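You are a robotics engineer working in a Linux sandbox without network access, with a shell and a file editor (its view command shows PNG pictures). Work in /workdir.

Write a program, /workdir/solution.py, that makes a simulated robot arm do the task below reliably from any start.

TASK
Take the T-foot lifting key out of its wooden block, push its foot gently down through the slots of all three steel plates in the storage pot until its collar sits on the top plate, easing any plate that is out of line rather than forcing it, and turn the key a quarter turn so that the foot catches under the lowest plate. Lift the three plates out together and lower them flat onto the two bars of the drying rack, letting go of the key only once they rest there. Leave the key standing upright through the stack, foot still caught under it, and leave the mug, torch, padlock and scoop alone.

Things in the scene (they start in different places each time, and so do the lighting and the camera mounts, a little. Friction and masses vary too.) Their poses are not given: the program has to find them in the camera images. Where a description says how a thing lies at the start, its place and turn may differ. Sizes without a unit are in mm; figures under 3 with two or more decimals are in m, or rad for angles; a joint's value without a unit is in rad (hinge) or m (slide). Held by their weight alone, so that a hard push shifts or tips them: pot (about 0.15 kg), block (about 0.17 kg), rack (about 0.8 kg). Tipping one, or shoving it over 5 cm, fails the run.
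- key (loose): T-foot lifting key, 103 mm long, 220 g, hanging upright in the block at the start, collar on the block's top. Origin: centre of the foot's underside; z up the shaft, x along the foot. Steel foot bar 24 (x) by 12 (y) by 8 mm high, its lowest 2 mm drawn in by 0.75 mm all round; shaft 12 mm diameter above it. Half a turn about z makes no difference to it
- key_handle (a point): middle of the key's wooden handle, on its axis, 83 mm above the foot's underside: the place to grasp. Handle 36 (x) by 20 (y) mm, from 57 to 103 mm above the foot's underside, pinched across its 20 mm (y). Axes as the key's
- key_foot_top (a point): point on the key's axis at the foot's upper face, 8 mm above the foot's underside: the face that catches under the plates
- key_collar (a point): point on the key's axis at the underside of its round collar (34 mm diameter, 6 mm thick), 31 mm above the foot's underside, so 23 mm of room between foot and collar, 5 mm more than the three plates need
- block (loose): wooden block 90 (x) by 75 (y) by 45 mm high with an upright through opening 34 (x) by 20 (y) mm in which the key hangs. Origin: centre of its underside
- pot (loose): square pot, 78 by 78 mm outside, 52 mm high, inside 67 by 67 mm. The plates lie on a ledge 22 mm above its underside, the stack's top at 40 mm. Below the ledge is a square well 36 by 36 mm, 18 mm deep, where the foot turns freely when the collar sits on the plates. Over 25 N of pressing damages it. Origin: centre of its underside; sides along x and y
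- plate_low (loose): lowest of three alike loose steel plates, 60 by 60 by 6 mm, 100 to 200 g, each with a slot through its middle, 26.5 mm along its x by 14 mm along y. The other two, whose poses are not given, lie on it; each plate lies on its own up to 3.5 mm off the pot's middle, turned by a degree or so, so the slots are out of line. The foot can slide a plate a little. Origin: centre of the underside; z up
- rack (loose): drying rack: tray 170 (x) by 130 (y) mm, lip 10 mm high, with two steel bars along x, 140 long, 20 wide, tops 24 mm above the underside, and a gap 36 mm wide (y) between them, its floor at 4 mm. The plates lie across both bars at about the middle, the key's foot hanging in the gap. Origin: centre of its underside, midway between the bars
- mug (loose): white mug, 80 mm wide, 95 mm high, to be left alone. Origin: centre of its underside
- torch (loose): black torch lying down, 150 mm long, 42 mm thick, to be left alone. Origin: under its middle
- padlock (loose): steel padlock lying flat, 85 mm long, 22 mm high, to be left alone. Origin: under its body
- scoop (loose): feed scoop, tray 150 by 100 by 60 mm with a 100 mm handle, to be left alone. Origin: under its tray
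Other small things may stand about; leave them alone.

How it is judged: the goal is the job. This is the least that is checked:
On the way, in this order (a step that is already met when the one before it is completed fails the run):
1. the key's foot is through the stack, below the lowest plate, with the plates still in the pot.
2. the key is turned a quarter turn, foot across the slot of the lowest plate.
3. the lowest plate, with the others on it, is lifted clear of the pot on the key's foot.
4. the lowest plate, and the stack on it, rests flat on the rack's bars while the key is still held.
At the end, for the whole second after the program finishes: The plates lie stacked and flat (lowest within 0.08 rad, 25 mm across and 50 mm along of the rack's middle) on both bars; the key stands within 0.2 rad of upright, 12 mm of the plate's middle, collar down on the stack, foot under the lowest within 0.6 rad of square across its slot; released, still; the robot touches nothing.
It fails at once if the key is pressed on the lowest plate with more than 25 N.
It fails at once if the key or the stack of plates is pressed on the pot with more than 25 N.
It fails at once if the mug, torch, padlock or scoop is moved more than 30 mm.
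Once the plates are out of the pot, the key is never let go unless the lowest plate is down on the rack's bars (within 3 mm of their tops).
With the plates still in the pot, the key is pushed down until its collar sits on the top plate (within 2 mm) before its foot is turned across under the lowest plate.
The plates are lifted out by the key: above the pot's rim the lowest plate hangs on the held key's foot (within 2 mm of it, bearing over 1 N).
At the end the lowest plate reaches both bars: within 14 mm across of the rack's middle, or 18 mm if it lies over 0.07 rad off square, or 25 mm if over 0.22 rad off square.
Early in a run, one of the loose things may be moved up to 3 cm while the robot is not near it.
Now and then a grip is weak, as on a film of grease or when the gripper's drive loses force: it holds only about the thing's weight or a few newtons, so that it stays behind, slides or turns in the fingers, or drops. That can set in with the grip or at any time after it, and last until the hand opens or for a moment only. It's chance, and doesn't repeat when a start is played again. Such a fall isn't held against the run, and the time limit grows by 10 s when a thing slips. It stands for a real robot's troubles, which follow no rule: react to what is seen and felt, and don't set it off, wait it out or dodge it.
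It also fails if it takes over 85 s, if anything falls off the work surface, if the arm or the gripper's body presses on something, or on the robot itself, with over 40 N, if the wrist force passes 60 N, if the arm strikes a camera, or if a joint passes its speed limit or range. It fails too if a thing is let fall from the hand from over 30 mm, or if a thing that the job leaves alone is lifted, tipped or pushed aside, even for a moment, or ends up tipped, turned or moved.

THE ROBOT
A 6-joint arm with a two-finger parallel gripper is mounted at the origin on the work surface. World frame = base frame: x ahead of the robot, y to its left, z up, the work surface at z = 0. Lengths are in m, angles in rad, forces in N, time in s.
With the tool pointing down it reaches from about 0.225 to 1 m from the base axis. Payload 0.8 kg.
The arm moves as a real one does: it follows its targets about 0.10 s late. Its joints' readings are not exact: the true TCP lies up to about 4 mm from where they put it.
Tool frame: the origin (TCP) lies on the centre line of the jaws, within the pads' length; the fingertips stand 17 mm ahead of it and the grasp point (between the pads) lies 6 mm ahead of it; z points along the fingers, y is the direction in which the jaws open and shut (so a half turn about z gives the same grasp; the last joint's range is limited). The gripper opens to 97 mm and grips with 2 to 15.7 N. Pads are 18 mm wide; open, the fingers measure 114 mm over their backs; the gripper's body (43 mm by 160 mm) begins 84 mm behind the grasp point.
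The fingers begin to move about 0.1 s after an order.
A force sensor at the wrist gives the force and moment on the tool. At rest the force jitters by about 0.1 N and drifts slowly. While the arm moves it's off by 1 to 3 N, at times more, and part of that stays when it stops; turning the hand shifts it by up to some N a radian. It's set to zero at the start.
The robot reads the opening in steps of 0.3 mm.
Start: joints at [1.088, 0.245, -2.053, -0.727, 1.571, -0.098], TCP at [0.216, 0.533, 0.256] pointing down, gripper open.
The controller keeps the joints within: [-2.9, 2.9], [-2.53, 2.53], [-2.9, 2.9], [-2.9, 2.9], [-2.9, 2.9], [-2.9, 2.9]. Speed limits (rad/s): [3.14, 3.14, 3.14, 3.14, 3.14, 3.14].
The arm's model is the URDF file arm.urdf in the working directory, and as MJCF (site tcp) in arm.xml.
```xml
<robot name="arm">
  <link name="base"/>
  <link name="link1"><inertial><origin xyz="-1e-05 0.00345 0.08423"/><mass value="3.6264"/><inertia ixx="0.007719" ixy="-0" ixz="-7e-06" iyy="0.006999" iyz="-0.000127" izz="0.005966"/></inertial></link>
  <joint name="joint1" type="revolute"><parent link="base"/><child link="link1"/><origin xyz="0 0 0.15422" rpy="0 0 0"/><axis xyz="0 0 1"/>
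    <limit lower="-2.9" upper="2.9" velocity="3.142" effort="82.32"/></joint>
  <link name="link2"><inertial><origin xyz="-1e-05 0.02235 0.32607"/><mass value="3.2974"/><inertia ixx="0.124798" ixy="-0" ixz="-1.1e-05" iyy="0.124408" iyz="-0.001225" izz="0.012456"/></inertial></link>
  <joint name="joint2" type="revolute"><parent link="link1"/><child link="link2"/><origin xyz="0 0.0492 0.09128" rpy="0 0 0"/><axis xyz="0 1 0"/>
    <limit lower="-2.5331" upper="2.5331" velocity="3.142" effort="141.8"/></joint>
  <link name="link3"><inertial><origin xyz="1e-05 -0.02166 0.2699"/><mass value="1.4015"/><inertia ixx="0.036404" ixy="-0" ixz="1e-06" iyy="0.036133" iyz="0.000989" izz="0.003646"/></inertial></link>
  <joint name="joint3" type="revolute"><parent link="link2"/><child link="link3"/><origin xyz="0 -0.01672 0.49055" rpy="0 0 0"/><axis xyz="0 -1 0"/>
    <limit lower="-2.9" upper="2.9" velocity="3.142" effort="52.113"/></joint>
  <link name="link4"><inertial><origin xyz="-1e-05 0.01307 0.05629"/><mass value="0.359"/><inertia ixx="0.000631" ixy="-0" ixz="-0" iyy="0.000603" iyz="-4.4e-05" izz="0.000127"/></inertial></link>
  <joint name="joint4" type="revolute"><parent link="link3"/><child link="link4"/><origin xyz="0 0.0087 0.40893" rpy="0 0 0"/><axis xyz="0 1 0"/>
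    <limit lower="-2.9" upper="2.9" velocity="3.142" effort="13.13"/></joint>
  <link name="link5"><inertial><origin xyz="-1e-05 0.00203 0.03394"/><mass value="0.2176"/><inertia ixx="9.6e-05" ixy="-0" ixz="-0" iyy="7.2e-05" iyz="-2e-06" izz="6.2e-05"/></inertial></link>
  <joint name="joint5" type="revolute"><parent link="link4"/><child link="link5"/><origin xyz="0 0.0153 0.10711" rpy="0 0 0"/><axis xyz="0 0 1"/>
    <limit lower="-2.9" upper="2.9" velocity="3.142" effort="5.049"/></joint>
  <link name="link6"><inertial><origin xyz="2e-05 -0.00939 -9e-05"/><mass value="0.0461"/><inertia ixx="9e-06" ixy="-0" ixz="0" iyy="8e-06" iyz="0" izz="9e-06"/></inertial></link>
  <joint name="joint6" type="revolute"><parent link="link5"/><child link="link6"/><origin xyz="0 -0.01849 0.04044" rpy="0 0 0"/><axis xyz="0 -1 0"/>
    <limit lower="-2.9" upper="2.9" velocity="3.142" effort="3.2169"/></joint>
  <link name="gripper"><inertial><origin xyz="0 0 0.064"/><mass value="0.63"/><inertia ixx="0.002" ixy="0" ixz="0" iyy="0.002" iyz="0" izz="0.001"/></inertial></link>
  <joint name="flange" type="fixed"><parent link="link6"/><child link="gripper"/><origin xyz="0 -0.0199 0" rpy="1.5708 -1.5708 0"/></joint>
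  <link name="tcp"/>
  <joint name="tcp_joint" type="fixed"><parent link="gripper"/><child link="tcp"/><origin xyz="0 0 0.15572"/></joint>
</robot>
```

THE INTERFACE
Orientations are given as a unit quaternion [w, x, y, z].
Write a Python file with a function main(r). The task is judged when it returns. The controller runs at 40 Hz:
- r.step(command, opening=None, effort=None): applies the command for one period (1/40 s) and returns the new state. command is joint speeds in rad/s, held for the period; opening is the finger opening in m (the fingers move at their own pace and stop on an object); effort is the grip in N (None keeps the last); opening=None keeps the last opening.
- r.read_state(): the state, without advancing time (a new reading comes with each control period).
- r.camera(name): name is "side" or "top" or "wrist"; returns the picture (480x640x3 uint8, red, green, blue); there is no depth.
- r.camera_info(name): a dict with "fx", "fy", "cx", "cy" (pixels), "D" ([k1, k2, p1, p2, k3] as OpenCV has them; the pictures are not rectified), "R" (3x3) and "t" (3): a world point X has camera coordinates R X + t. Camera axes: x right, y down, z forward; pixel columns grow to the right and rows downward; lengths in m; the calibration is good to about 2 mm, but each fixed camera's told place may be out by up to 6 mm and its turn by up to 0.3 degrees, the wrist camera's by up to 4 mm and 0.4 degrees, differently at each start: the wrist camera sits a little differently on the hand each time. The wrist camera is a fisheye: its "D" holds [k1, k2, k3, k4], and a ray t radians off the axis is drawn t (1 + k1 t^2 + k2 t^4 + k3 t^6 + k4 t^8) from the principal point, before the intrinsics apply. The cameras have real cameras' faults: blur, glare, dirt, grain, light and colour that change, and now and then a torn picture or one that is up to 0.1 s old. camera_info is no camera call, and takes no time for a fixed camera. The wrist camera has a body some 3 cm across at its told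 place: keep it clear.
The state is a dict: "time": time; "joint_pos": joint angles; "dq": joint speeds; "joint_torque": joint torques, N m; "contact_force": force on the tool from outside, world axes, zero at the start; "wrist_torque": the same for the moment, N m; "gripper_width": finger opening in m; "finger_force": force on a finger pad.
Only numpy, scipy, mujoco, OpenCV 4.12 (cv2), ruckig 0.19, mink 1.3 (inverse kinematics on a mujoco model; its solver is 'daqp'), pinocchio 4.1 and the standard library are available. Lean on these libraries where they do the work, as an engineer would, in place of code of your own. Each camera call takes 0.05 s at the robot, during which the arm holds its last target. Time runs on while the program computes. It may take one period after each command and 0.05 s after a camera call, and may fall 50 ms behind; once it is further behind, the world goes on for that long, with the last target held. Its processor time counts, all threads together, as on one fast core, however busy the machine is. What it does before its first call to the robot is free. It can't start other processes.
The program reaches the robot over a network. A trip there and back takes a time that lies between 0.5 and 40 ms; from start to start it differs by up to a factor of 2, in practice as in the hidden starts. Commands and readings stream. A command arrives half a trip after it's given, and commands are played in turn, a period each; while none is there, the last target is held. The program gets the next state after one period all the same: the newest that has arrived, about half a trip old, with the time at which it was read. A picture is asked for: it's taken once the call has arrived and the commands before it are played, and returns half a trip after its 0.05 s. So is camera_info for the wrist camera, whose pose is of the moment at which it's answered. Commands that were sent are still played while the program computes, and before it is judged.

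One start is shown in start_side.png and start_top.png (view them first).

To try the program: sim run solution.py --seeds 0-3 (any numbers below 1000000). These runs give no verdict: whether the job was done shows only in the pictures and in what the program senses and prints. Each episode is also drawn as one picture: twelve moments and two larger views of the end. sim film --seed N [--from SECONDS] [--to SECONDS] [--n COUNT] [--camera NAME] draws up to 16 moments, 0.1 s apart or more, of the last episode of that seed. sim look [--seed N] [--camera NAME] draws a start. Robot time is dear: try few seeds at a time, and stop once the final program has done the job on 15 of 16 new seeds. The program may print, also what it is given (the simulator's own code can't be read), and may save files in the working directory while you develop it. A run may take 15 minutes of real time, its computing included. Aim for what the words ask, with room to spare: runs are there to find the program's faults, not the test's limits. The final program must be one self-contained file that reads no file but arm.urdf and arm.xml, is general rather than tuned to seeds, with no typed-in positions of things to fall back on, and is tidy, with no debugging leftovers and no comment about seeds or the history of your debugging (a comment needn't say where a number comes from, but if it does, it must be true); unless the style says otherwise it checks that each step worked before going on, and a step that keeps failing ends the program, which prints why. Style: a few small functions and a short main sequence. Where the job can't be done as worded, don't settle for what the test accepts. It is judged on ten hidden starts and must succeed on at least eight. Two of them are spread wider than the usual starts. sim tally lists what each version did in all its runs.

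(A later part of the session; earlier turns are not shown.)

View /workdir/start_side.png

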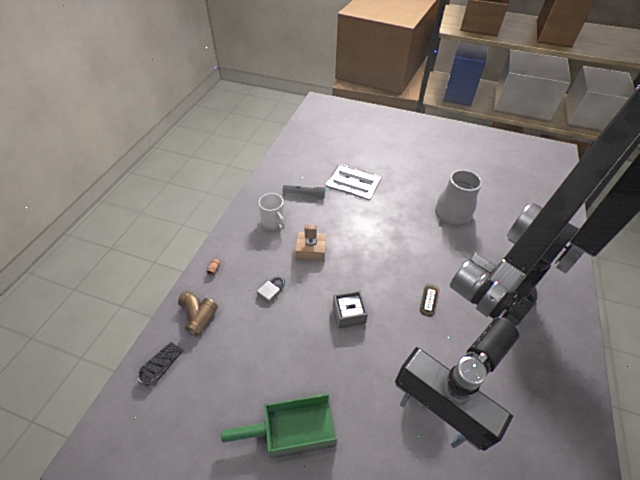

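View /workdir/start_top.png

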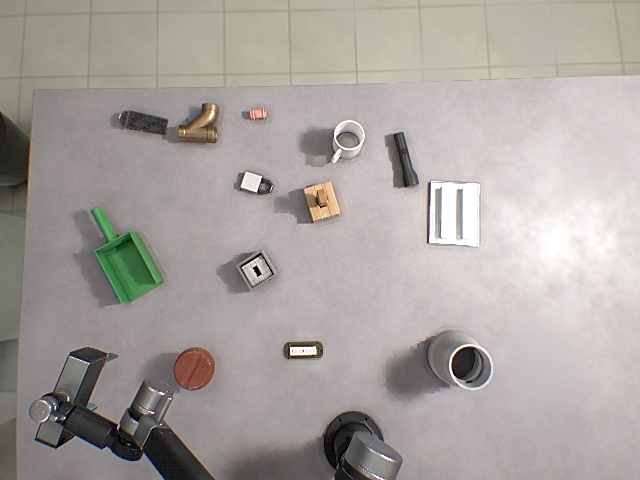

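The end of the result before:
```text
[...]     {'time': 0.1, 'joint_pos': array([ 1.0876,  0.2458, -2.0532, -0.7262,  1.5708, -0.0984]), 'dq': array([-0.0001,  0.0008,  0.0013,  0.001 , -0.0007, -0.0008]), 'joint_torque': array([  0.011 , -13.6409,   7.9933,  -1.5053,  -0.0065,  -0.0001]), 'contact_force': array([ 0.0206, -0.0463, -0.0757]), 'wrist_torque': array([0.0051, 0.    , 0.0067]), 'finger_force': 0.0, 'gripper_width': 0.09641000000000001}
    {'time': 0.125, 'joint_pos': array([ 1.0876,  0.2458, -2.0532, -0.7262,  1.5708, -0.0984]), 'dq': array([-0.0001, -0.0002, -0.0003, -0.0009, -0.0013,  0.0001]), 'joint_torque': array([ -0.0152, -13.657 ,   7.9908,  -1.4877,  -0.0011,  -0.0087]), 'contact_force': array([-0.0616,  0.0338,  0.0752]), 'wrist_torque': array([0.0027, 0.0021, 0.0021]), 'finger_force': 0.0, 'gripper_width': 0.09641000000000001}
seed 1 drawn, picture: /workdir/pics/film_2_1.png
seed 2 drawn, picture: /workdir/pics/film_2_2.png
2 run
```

```bash
cd /workdir; mkdir -p tops; for i in 1 2 3 4 5 6; do cp pics/look_$i.png tops/$i.png; done; time (for s in $(seq 7 36); do f=$(sim look --seed $s --camera top | sed 's/picture: //'); cp $f tops/$s.png; done); python3 -c "
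import cv2,numpy as np
I=[cv2.imread(f'tops/{i}.png')[90:370,150:550] for i in range(7,37)]
cv2.imwrite('m.png',np.vstack([np.hstack(I[k:k+5]) for k in range(0,30,5)]))"
```

View /workdir/m.png

```text

real	1m15.089s
user	0m0.862s
sys	0m0.304s
```

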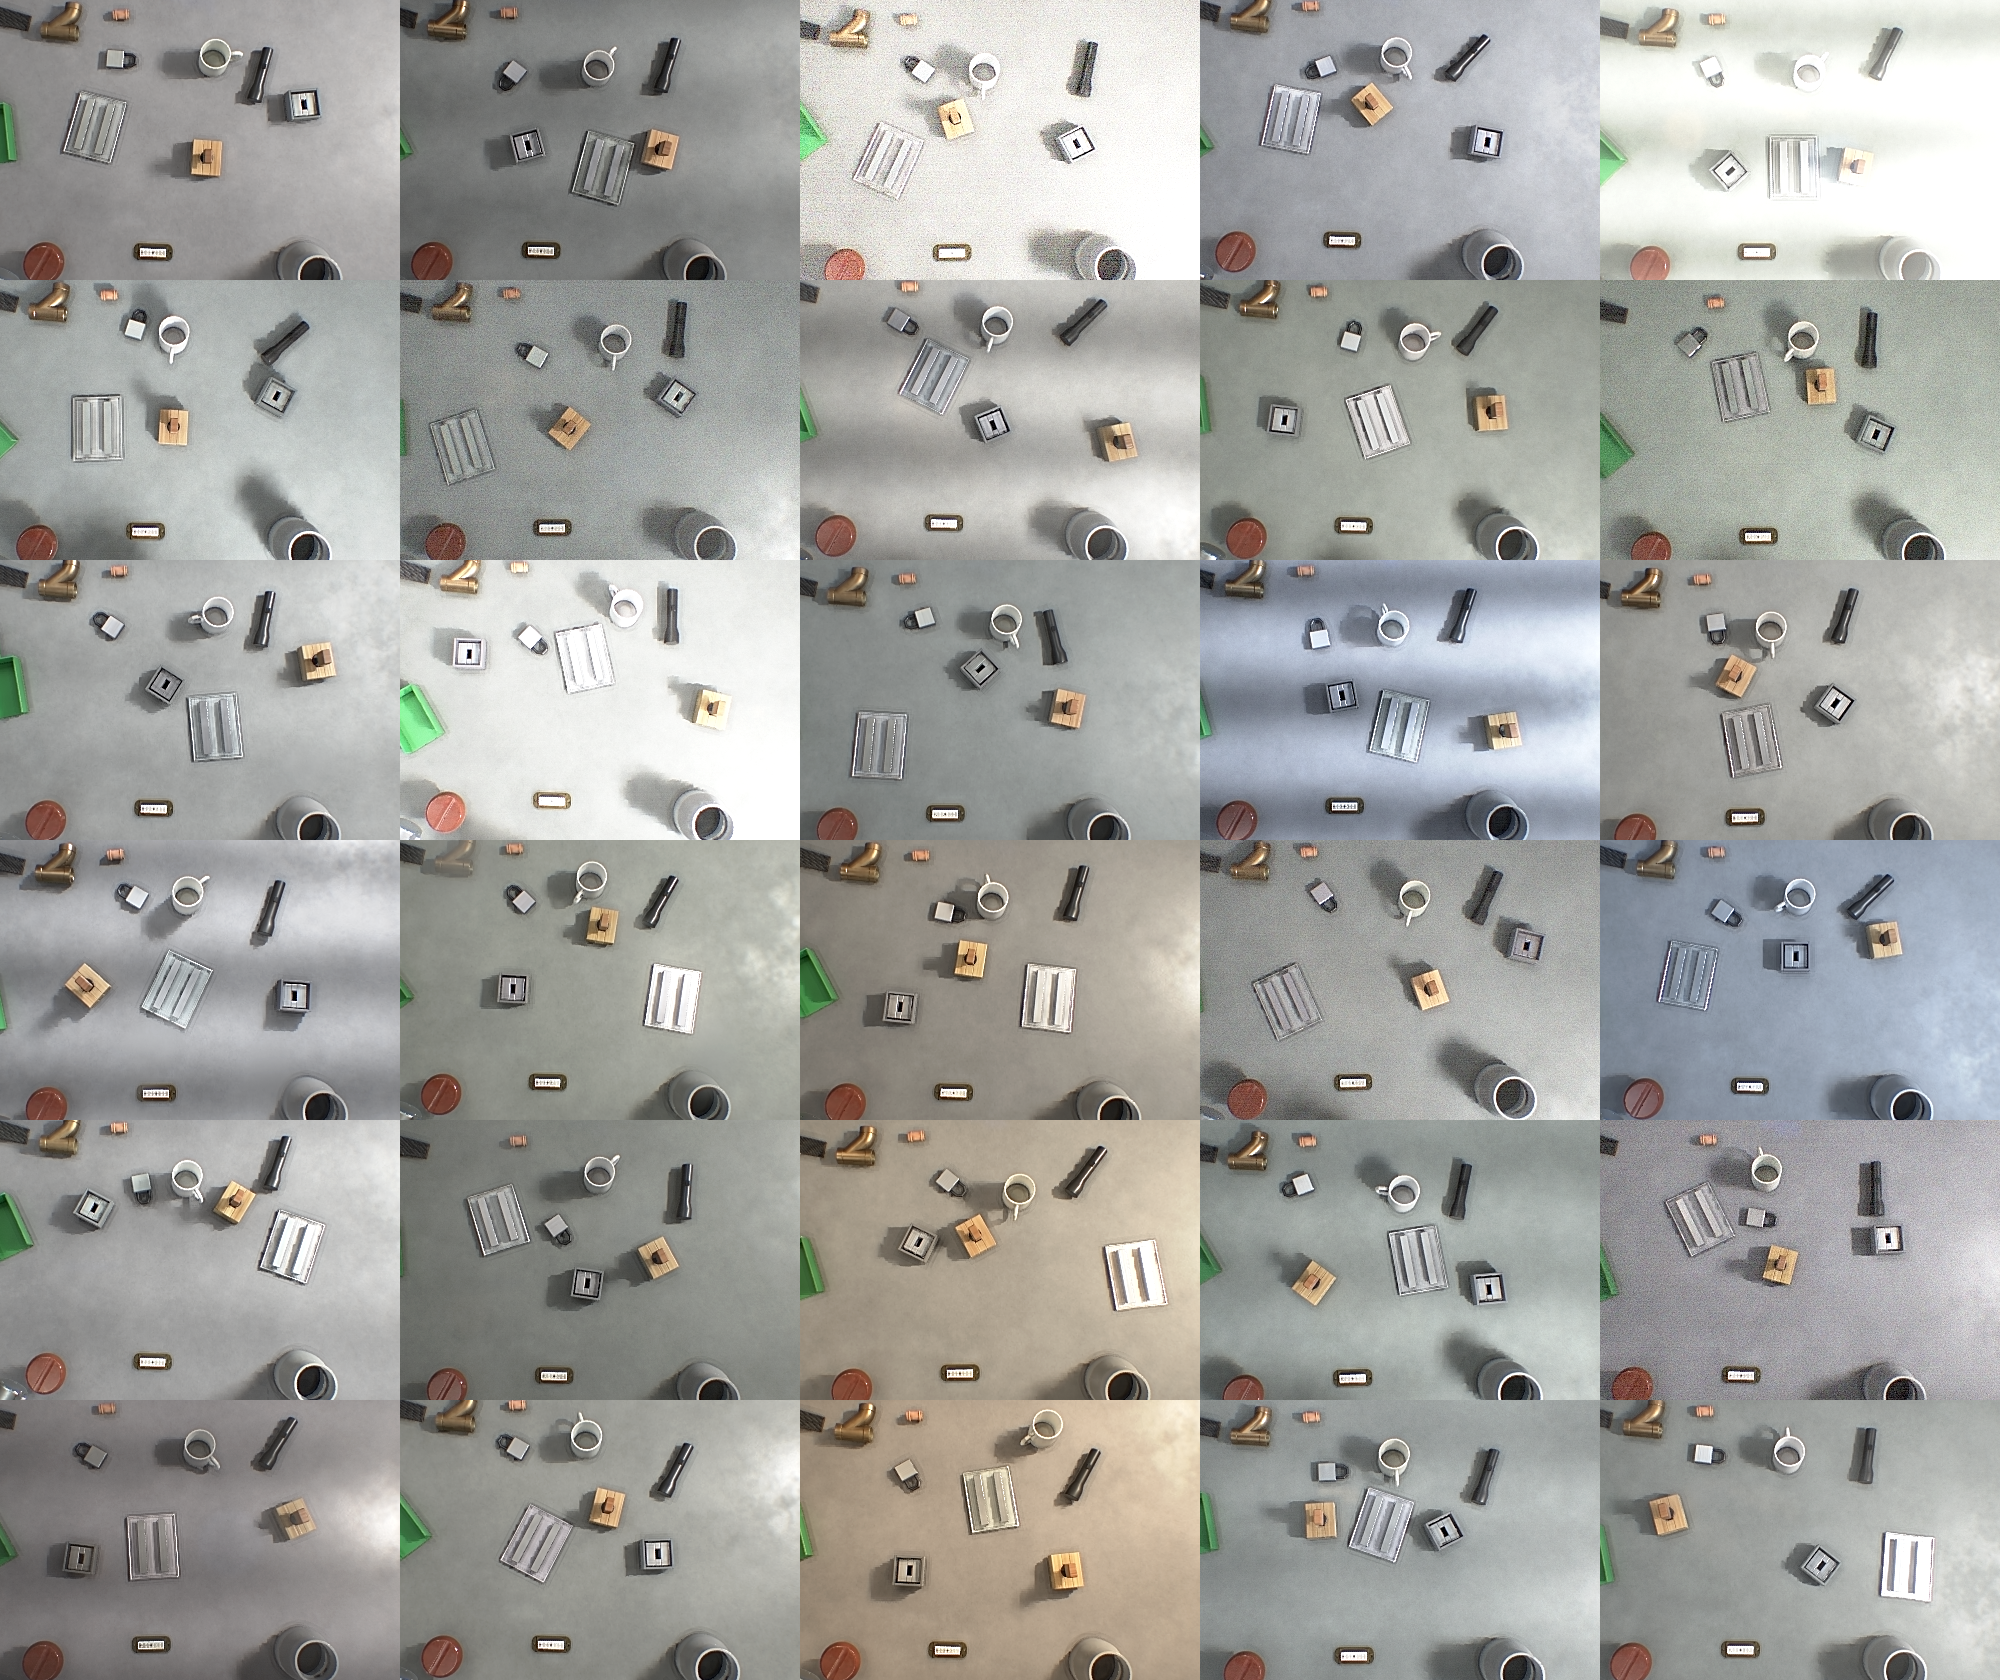

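```bash
cd /workdir; cat > base.py <<'E'
import cv2, mujoco, numpy as np
cv2.setNumThreads(1)
DT=0.025; MM=1e-3
def rot_z(a):
    c,s=np.cos(a),np.sin(a); return np.array([[c,-s,0],[s,c,0],[0,0,1.]])
class View:
    def __init__(s,image,info):
        s.image=image.astype(np.float32); s.info=info; s.R=np.array(info['R']); s.centre=-s.R.T@np.array(info['t'])
    def project(s,X):
        c=(X-s.centre)@s.R.T; i=s.info; D=i['D']
        xy=c[...,:2]/np.maximum(c[...,2:],1e-3); r=np.linalg.norm(xy,axis=-1,keepdims=True)+1e-12
        if len(D)==4:
            t=np.arctan(r); k=t*np.polyval([*D[::-1],1],t*t)/r
        else: k=np.polyval([D[4],D[1],D[0],1],r*r)
        return xy*k*[i['fx'],i['fy']]+[i['cx'],i['cy']]
    def sample(s,X):
        return cv2.remap(s.image,s.project(X).astype(np.float32),None,cv2.INTER_CUBIC,borderMode=cv2.BORDER_REPLICATE)
def rect(lx,ly,z,cy=0,step=2.):
    out=[]
    for sg in(-1,1):
        for t in np.arange(-ly/2+step,ly/2-step/2,step): out.append([sg*lx/2,cy+t,z,sg,0])
        for t in np.arange(-lx/2+step,lx/2-step/2,step): out.append([t,cy+sg*ly/2,z,0,sg])
    return np.array(out)*[MM,MM,MM,1,1]
POT=np.vstack([rect(78,78,52),rect(67,67,52),rect(60,60,40),rect(26.5,14,40,step=1)])
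RACK=np.vstack([rect(170,130,10),rect(140,20,24,28),rect(140,20,24,-28)])
BLOCK=rect(90,75,45)
def grid(c,half,z,res):
    x,y=[np.arange(c[i]-half[i],c[i]+half[i],res) for i in(0,1)]
    return np.stack(np.broadcast_arrays(x[:,None],y[None,:],z),-1)
def orient(g,floor=3.):
    g=cv2.GaussianBlur(g,(0,0),0.7)
    gx,gy=np.gradient(g); m=gx*gx+gy*gy
    n=m+floor**2*np.median(m)+9
    return np.dstack([(gx*gx-gy*gy)/n,2*gx*gy/n]).astype(np.float32)
def match(field,model,res,yaws):
    h=int(np.linalg.norm(model[:,:2],axis=1).max()/res)+2
    f=cv2.copyMakeBorder(field,h,h,h,h,cv2.BORDER_CONSTANT)
    S=[]
    for a in yaws:
        ij=np.round((model[:,:3]@rot_z(a).T)[:,:2]/res).astype(int)+h
        th=2*(np.arctan2(model[:,4],model[:,3])+a)
        T=np.zeros((2*h+1,2*h+1,2),np.float32); np.add.at(T,(ij[:,0],ij[:,1]),np.c_[np.cos(th),np.sin(th)]/len(model))
        S.append(cv2.matchTemplate(f,T,cv2.TM_CCORR))
    return np.array(S)
def coarse(v):
    out={}; res=.0025; yaws=np.radians(np.arange(-90,90,4))
    for name,model,z in(('block',BLOCK,.045),('pot',POT,.046),('rack',RACK,.018)):
        G=grid((.55,0),(.33,.52),z,res); im=v.sample(G); g=im.mean(2)
        if name=='block':
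            w=im[...,0]-im[...,2]; S=match(orient(w),model,res,yaws)
        else: S=match(orient(g),model,res,yaws)
        if name=='pot':
            a=cv2.blur(g,(4,4)); b=cv2.blur(g,(17,17)); S=S*np.clip(cv2.dilate(1-a/b,np.ones((5,5)))*2.5,0,1)
        k,i,j=np.unravel_index(S.argmax(),S.shape); M=S.max(0); M[max(i-25,0):i+25,max(j-25,0):j+25]=0
        out[name]=(G[i,j,0],G[i,j,1],yaws[k],S.max(),M.max())
    return out
E
cat > t1.py <<'E'
from base import *
import time
info={'fx': 492.4, 'fy': 492.4, 'cx': 318.6, 'cy': 200.5, 'D': [ 0.16, -0.22,0,0,0], 'R':[[-0.02  , -0.9998, -0.0042],[-0.9886,  0.0204, -0.1491],[ 0.1491,  0.0012, -0.9888]], 't':[0.0899, 0.5886, 1.2801]}
I=[]
for s in range(1,37):
    im=cv2.imread(f'tops/{s}.png'); v=View(im[...,::-1],info); t=time.time(); o=coarse(v)
    print(s,round(time.time()-t,2),*[(k,np.round(x,2).tolist()) for k,x in o.items()])
    for k,m in(('block',BLOCK),('pot',POT),('rack',RACK)):
        x,y,a=o[k][:3]
        for p in v.project(m[:,:3]@rot_z(a).T+[x,y,0]).round().astype(int): im[p[1],p[0]]=(0,0,255)
    I.append(im[90:370,180:520])
cv2.imwrite('m.png',np.vstack([np.hstack(I[k:k+6]) for k in range(0,36,6)]))
E
python3 t1.py
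```

View /workdir/m.png

```text
1 1.59 ('block', [0.44, -0.19, -0.24, 0.82, 0.37]) ('pot', [0.58, -0.0, 0.24, 0.77, 0.36]) ('rack', [0.39, 0.31, 0.03, 0.78, 0.34])
2 1.6 ('block', [0.6, 0.0, -0.17, 0.88, 0.27]) ('pot', [0.43, 0.16, -0.8, 0.68, 0.38]) ('rack', [0.51, -0.14, -0.38, 0.59, 0.27])
3 1.59 ('block', [0.49, -0.18, -0.45, 0.86, 0.34]) ('pot', [0.51, -0.04, 0.03, 0.73, 0.41]) ('rack', [0.43, 0.13, -0.03, 0.69, 0.34])
4 1.47 ('block', [0.53, 0.06, -0.38, 0.9, 0.41]) ('pot', [0.54, 0.23, -0.1, 0.71, 0.38]) ('rack', [0.5, -0.27, -0.03, 0.68, 0.3])
5 1.52 ('block', [0.66, 0.25, -0.24, 0.86, 0.38]) ('pot', [0.55, -0.26, -0.38, 0.75, 0.38]) ('rack', [0.5, -0.06, -0.24, 0.55, 0.33])
6 1.53 ('block', [0.63, 0.15, -0.59, 0.86, 0.44]) ('pot', [0.59, -0.34, -0.45, 0.62, 0.33]) ('rack', [0.57, -0.05, 0.31, 0.68, 0.29])
7 1.5 ('block', [0.46, -0.02, -0.1, 0.89, 0.36]) ('pot', [0.6, -0.28, 0.03, 0.77, 0.43]) ('rack', [0.56, 0.28, -0.24, 0.67, 0.36])
8 1.59 ('block', [0.48, -0.16, -0.31, 0.87, 0.31]) ('pot', [0.5, 0.19, 0.24, 0.69, 0.43]) ('rack', [0.44, -0.01, -0.31, 0.78, 0.33])
9 1.6 ('block', [0.57, 0.12, 0.31, 0.57, 0.32]) ('pot', [0.5, -0.2, 0.45, 0.66, 0.2]) ('rack', [0.47, 0.3, -0.45, 0.64, 0.29])
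10 1.44 ('block', [0.61, 0.07, 0.66, 0.89, 0.36]) ('pot', [0.5, -0.23, -0.17, 0.72, 0.42]) ('rack', [0.58, 0.29, -0.24, 0.63, 0.34])
11 1.54 ('block', [0.44, -0.15, -0.24, 0.45, 0.33]) ('pot', [0.43, 0.18, -0.87, 0.75, 0.19]) ('rack', [0.44, 0.01, -0.03, 0.66, 0.31])
12 1.58 ('block', [0.5, 0.07, -0.03, 0.87, 0.32]) ('pot', [0.57, -0.21, -0.52, 0.68, 0.37]) ('rack', [0.5, 0.27, 0.03, 0.74, 0.31])
13 1.62 ('block', [0.49, 0.08, -0.73, 0.86, 0.29]) ('pot', [0.57, -0.21, -0.66, 0.66, 0.32]) ('rack', [0.45, 0.37, 0.31, 0.57, 0.24])
14 1.56 ('block', [0.45, -0.31, 0.17, 0.82, 0.36]) ('pot', [0.5, 0.01, 0.38, 0.69, 0.4]) ('rack', [0.64, 0.17, -0.45, 0.68, 0.31])
15 1.74 ('block', [0.53, -0.25, 0.03, 0.85, 0.33]) ('pot', [0.52, 0.3, -0.1, 0.71, 0.44]) ('rack', [0.51, 0.05, 0.31, 0.82, 0.35])
16 1.75 ('block', [0.6, -0.06, 0.03, 0.85, 0.26]) ('pot', [0.47, -0.2, -0.45, 0.66, 0.32]) ('rack', [0.61, 0.16, 0.17, 0.5, 0.26])
17 1.74 ('block', [0.61, -0.32, 0.1, 0.81, 0.35]) ('pot', [0.55, 0.09, -0.59, 0.77, 0.42]) ('rack', [0.44, -0.05, 0.1, 0.66, 0.33])
18 1.59 ('block', [0.48, -0.29, -0.31, 0.57, 0.38]) ('pot', [0.64, 0.34, -0.03, 0.78, 0.33]) ('rack', [0.63, 0.03, 0.17, 0.57, 0.36])
19 1.72 ('block', [0.49, -0.18, -0.24, 0.89, 0.31]) ('pot', [0.6, 0.05, -0.87, 0.77, 0.47]) ('rack', [0.4, 0.32, -0.1, 0.66, 0.35])
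20 1.68 ('block', [0.43, -0.28, 0.17, 0.76, 0.36]) ('pot', [0.53, 0.15, 0.17, 0.68, 0.32]) ('rack', [0.45, -0.0, -0.24, 0.72, 0.31])
21 1.61 ('block', [0.58, 0.17, -0.52, 0.88, 0.34]) ('pot', [0.5, -0.1, -0.66, 0.84, 0.45]) ('rack', [0.41, 0.13, 0.17, 0.65, 0.34])
22 1.68 ('block', [0.5, 0.3, 0.8, 0.89, 0.34]) ('pot', [0.47, -0.25, -0.1, 0.74, 0.37]) ('rack', [0.49, 0.06, -0.45, 0.77, 0.33])
23 1.69 ('block', [0.66, -0.02, -0.17, 0.87, 0.38]) ('pot', [0.49, 0.23, -0.03, 0.73, 0.42]) ('rack', [0.46, -0.2, -0.17, 0.64, 0.31])
24 1.57 ('block', [0.57, 0.07, -0.17, 0.87, 0.35]) ('pot', [0.45, 0.26, -0.1, 0.78, 0.46]) ('rack', [0.46, -0.14, -0.17, 0.72, 0.33])
25 1.7 ('block', [0.49, -0.08, 0.31, 0.79, 0.29]) ('pot', [0.6, -0.34, -0.24, 0.54, 0.32]) ('rack', [0.46, 0.3, 0.45, 0.59, 0.27])
26 1.63 ('block', [0.62, -0.24, 0.1, 0.84, 0.34]) ('pot', [0.58, 0.01, -0.03, 0.76, 0.4]) ('rack', [0.53, 0.3, -0.17, 0.62, 0.33])
27 1.55 ('block', [0.67, -0.1, -0.52, 0.84, 0.37]) ('pot', [0.66, 0.28, -0.45, 0.76, 0.41]) ('rack', [0.55, -0.26, -0.38, 0.78, 0.34])
28 1.56 ('block', [0.52, -0.16, 0.45, 0.88, 0.25]) ('pot', [0.45, 0.03, -0.17, 0.8, 0.4]) ('rack', [0.63, 0.27, 0.31, 0.78, 0.34])
29 1.57 ('block', [0.58, 0.06, 0.45, 0.89, 0.52]) ('pot', [0.56, 0.21, -0.45, 0.74, 0.45]) ('rack', [0.47, -0.35, 0.1, 0.73, 0.31])
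30 1.61 ('block', [0.46, 0.23, -0.66, 0.89, 0.36]) ('pot', [0.43, -0.23, 0.03, 0.77, 0.39]) ('rack', [0.52, -0.05, 0.17, 0.72, 0.31])
31 1.69 ('block', [0.5, 0.05, -0.31, 0.87, 0.25]) ('pot', [0.56, -0.24, 0.03, 0.55, 0.35]) ('rack', [0.63, 0.27, 0.45, 0.7, 0.3])
32 1.64 ('block', [0.56, -0.26, 0.38, 0.78, 0.29]) ('pot', [0.47, 0.31, -0.1, 0.68, 0.42]) ('rack', [0.5, 0.12, 0.03, 0.65, 0.33])
33 1.67 ('block', [0.6, -0.03, -0.24, 0.89, 0.31]) ('pot', [0.47, -0.15, 0.03, 0.83, 0.44]) ('rack', [0.51, 0.17, -0.52, 0.75, 0.34])
34 1.63 ('block', [0.43, -0.18, 0.1, 0.82, 0.32]) ('pot', [0.44, 0.24, -0.03, 0.76, 0.4]) ('rack', [0.63, 0.02, 0.1, 0.6, 0.32])
35 1.57 ('block', [0.57, 0.21, 0.03, 0.88, 0.36]) ('pot', [0.53, -0.12, 0.45, 0.73, 0.44]) ('rack', [0.56, 0.04, -0.31, 0.65, 0.36])
36 1.55 ('block', [0.59, 0.35, 0.24, 0.88, 0.38]) ('pot', [0.44, -0.06, -0.73, 0.78, 0.42]) ('rack', [0.44, -0.28, -0.1, 0.67, 0.32])
```

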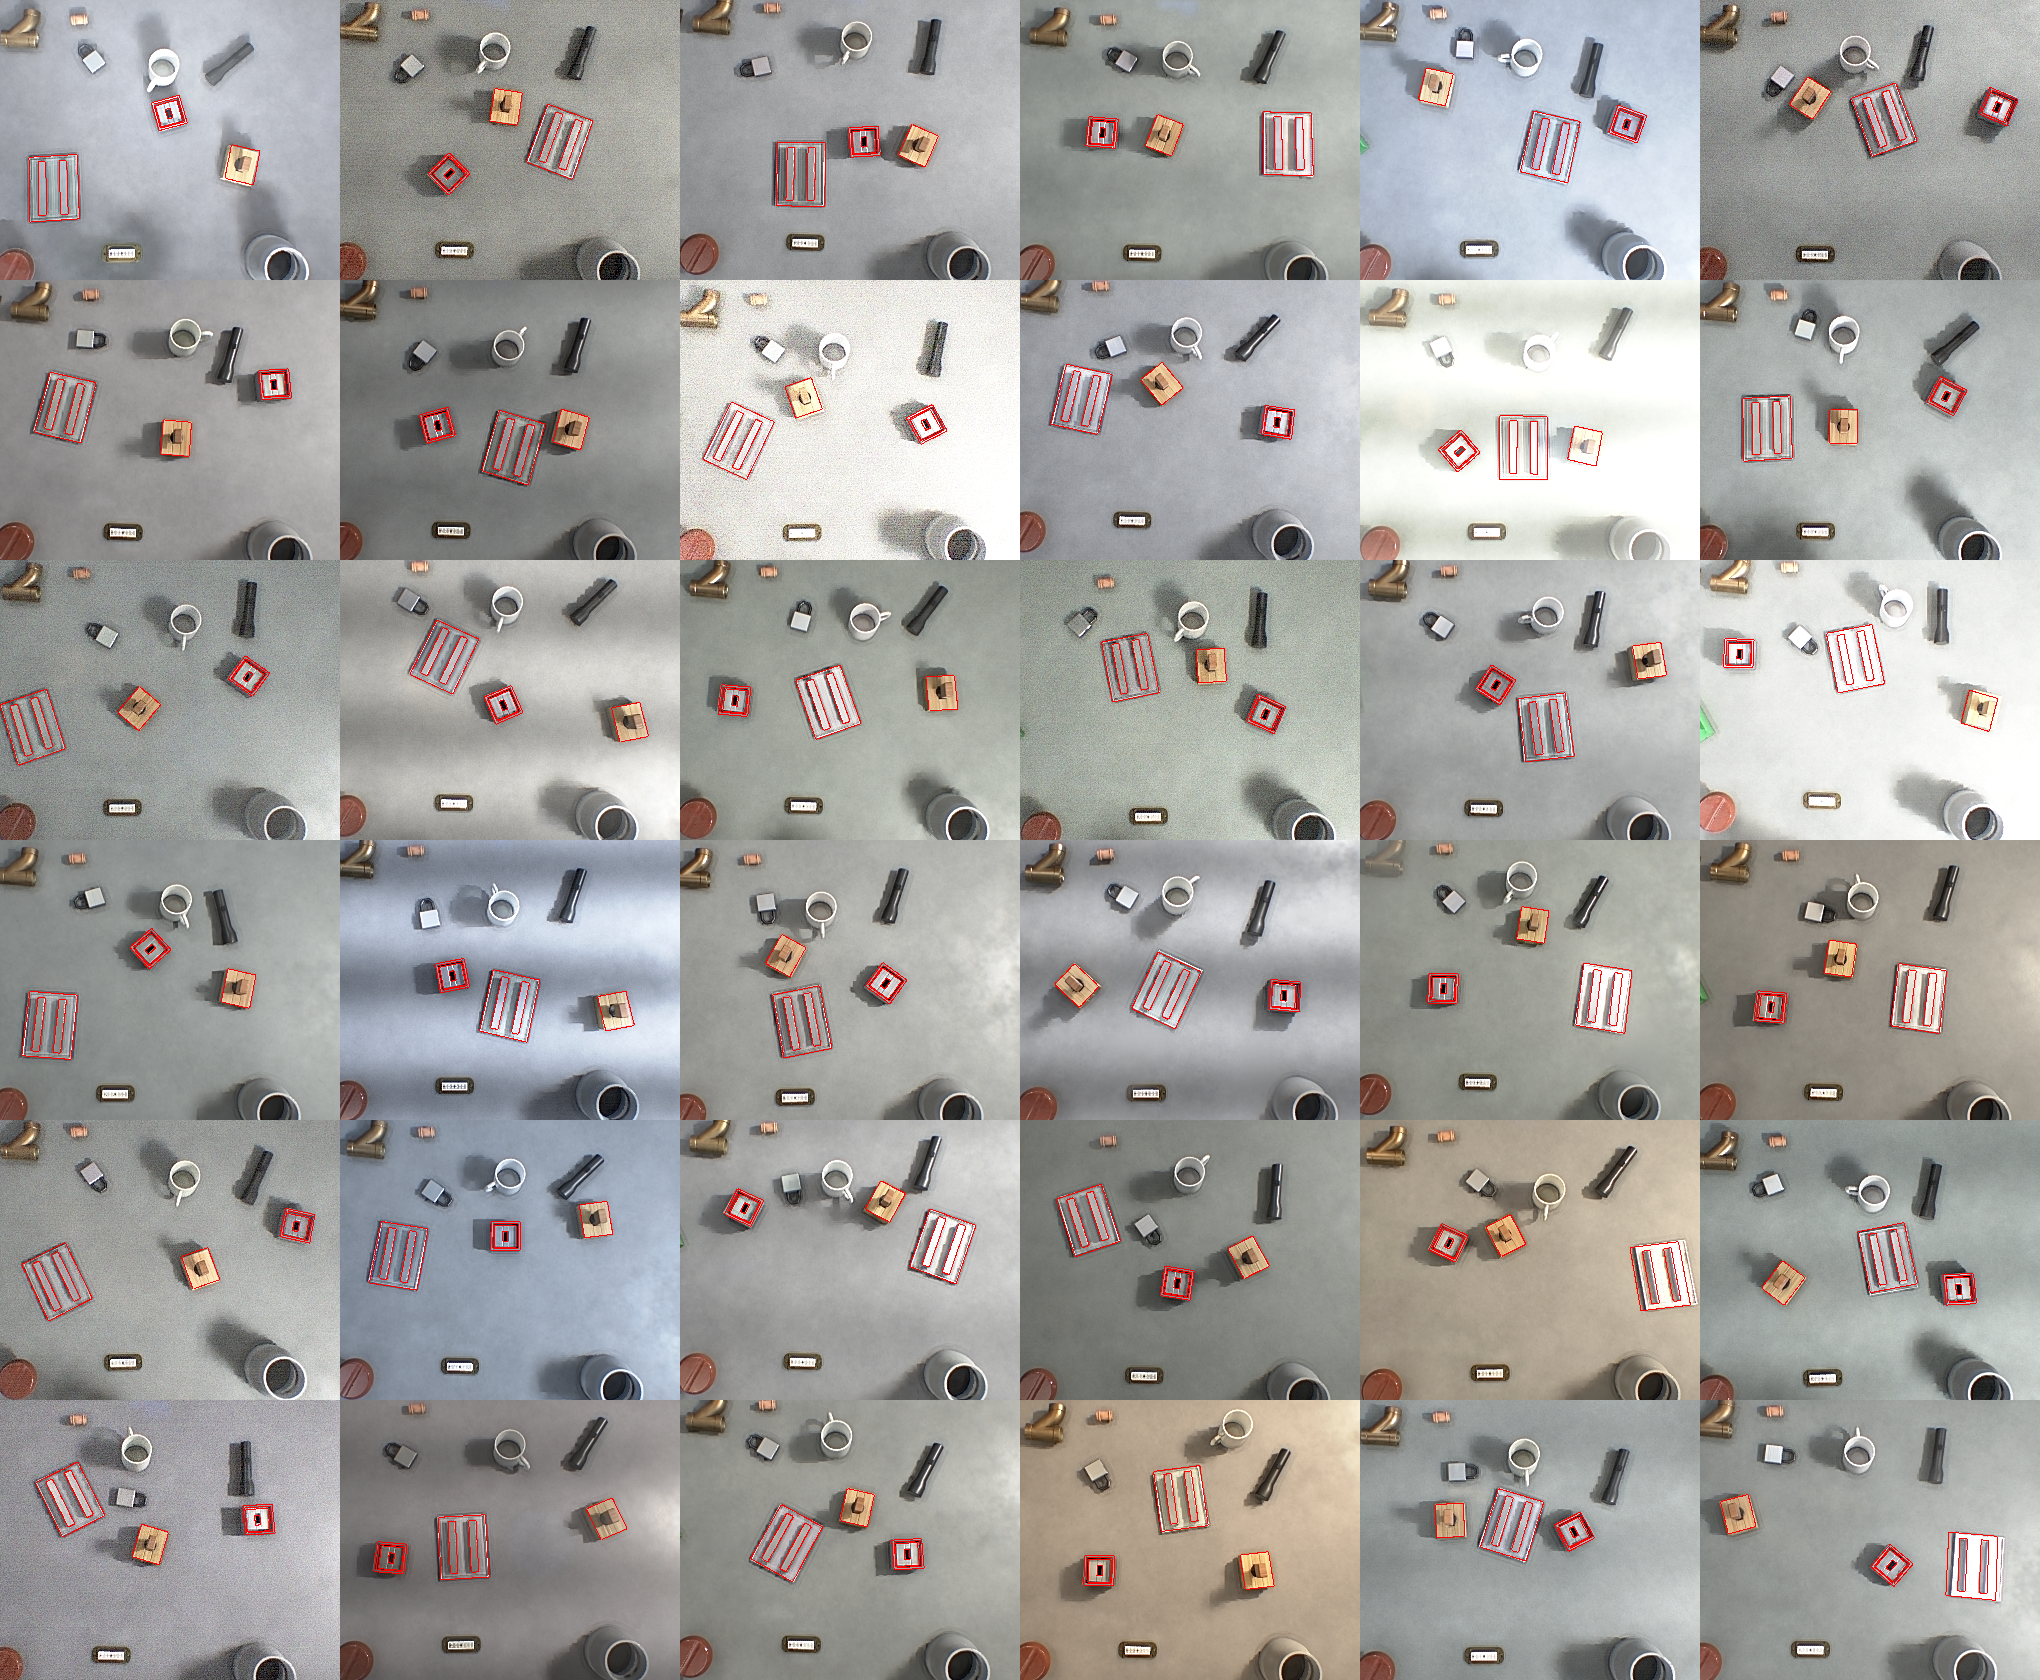

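```bash
cd /workdir; cat > armc.py <<'E'
import mink, ruckig, pickle
DOWN=np.diag([1.,-1,-1])
class Arm:
    def __init__(s,r):
        s.r=r; s.model=mujoco.MjModel.from_xml_path('arm.xml')
        s.plan=mink.Configuration(s.model); s.real=mink.Configuration(s.model)
        s.task=mink.FrameTask('tcp','site',1.,1.)
        s.state=r.read_state(); s.plan.update(np.array(s.state['joint_pos']))
        T=s.tool(); s.target=np.r_[T[:3,3],np.arctan2(T[1,0],T[0,0])]; s.log=[]; s.shots=[]
    def tool(s):
        s.real.update(np.array(s.state['joint_pos'])); return s.real.get_transform_frame_to_world('tcp','site').as_matrix()
    def step(s,pose,**kw):
        s.target=np.array(pose,float)
        s.task.set_target(mink.SE3.from_rotation_and_translation(mink.SO3.from_matrix(rot_z(pose[3])@DOWN),s.target[:3]))
        v=mink.solve_ik(s.plan,[s.task],DT,'daqp',damping=1e-9); v/=max(1,np.abs(v).max()/2.6)
        s.plan.integrate_inplace(v,DT); s.state=s.r.step(v,**kw)
        s.log.append(dict(s.state,target=s.target,T=s.tool(),q=s.plan.q.copy()))
    def wait(s,t,**kw):
        for _ in range(round(t/DT)): s.step(s.target,**kw)
    def move(s,goal,v=.5,a=1.5):
        i=ruckig.InputParameter(4); i.current_position=s.target; i.target_position=goal
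        i.max_velocity=[v]*3+[2.]; i.max_acceleration=[a]*3+[6.]; i.max_jerk=[a*8]*3+[40.]; i.synchronization=ruckig.Synchronization.Phase
        tr=ruckig.Trajectory(4); ruckig.Ruckig(4).calculate(i,tr)
        for t in np.arange(DT,tr.duration+DT,DT): s.step(tr.at_time(min(t,tr.duration))[0])
    def shot(s,tag,n=2):
        s.wait(.3)
        ims=[s.r.camera('wrist') for _ in range(n)]; info=s.r.camera_info('wrist'); s.wait(DT)
        s.shots.append(dict(tag=tag,ims=ims,info=info,T=s.tool(),target=s.target))
E
cat > g_main.py <<'E'
def main(r):
    A=Arm(r); ims=[r.camera('top') for _ in range(3)]; ti=r.camera_info('top'); o=coarse(View(np.median(ims,0),ti)); print(o)
    def over(p,yaw,z,off): return np.r_[np.array(p[:2])-(rot_z(yaw)@DOWN@[*off,0])[:2],z,yaw]
    p=o['rack']; A.move(over(p,p[2],.2,(.05,.011))); A.shot('rack')
    p=o['pot']
    for d in(-np.pi/2,np.pi/2,0):
        A.move(over(p,p[2]+d,.15,(.08,.011))); A.shot('pot_cam',4)
        A.move(over(p,p[2]+d,.15,(0,0))); A.shot('pot_tcp')
    A.move(over(p,p[2],.17,(0,0)))
    p=o['block']
    for d in(-np.pi/2,np.pi/2,0):
        A.move(over(p,p[2]+d,.16,(0,0))); A.shot('block')
    A.move(over(p,p[2],.16,(.08,.011))); A.shot('block_cam')
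    pickle.dump(dict(shots=A.shots,log=A.log,o=o,top=ims,ti=ti),open('data/g_%d.pk'%round(1000*o['pot'][0]+1e6*o['block'][0]),'wb'))
E
cat base.py armc.py g_main.py > g.py; time sim run g.py --seeds 1-2;  sim run g.py --seeds 9; ls data
```

```text
seed 1: ran (21.59 s, 1.76 s of it while the program computed)
  peaks (forces smoothed over 0.04 s; joint_speed as a share of its limit): {'wrist_N': 1.12, 'joint_speed': 0.66}
  printed:
    {'block': (np.float64(0.4425000000000002), np.float64(-0.19000000000000705), np.float64(-0.24434609527920614), np.float32(0.8230743), np.float32(0.3659774)), 'pot': (np.float64(0.5825000000000004), np.float64(-0.002500000000011049), np.float64(0.24434609527920614), np.float32(0.77017665), np.float32(0.35961244)), 'rack': (np.float64(0.3925000000000002), np.float64(0.3099999999999823), np.float64(0.03490658503988659), np.float32(0.78305984), np.float32(0.3371773))}
seed 2: ran (21.83 s, 1.75 s of it while the program computed)
  peaks (forces smoothed over 0.04 s; joint_speed as a share of its limit): {'wrist_N': 1.27, 'joint_speed': 0.83}
  printed:
    {'block': (np.float64(0.6100000000000003), np.float64(-0.007500000000010942), np.float64(-0.10471975511965978), np.float32(0.8792005), np.float32(0.27614528)), 'pot': (np.float64(0.4275000000000002), np.float64(0.14249999999998586), np.float64(-0.7330382858376184), np.float32(0.7374772), np.float32(0.41340178)), 'rack': (np.float64(0.5225000000000003), np.float64(-0.1600000000000077), np.float64(-0.3839724354387525), np.float32(0.6069804), np.float32(0.29483938))}
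seed 1 drawn, picture: /workdir/pics/film_4_1.png
seed 2 drawn, picture: /workdir/pics/film_4_2.png
2 run
seed 9: ran (21.84 s, 1.78 s of it while the program computed)
  peaks (forces smoothed over 0.04 s; joint_speed as a share of its limit): {'wrist_N': 1.24, 'joint_speed': 0.83}
  printed:
    {'block': (np.float64(0.5850000000000004), np.float64(0.1124999999999865), np.float64(0.3141592653589793), np.float32(0.6071877), np.float32(0.33240506)), 'pot': (np.float64(0.5050000000000003), np.float64(-0.21250000000000657), np.float64(0.4537856055185257), np.float32(0.70415604), np.float32(0.22905187)), 'rack': (np.float64(0.47750000000000026), np.float64(0.2899999999999827), np.float64(-0.4537856055185257), np.float32(0.7271731), np.float32(0.3290766))}
seed 9 drawn, picture: /workdir/pics/film_5_9.png
1 run
g_443083.pk
g_585505.pk
g_610428.pk

real	0m32.792s
user	0m0.021s
sys	0m0.013s
```

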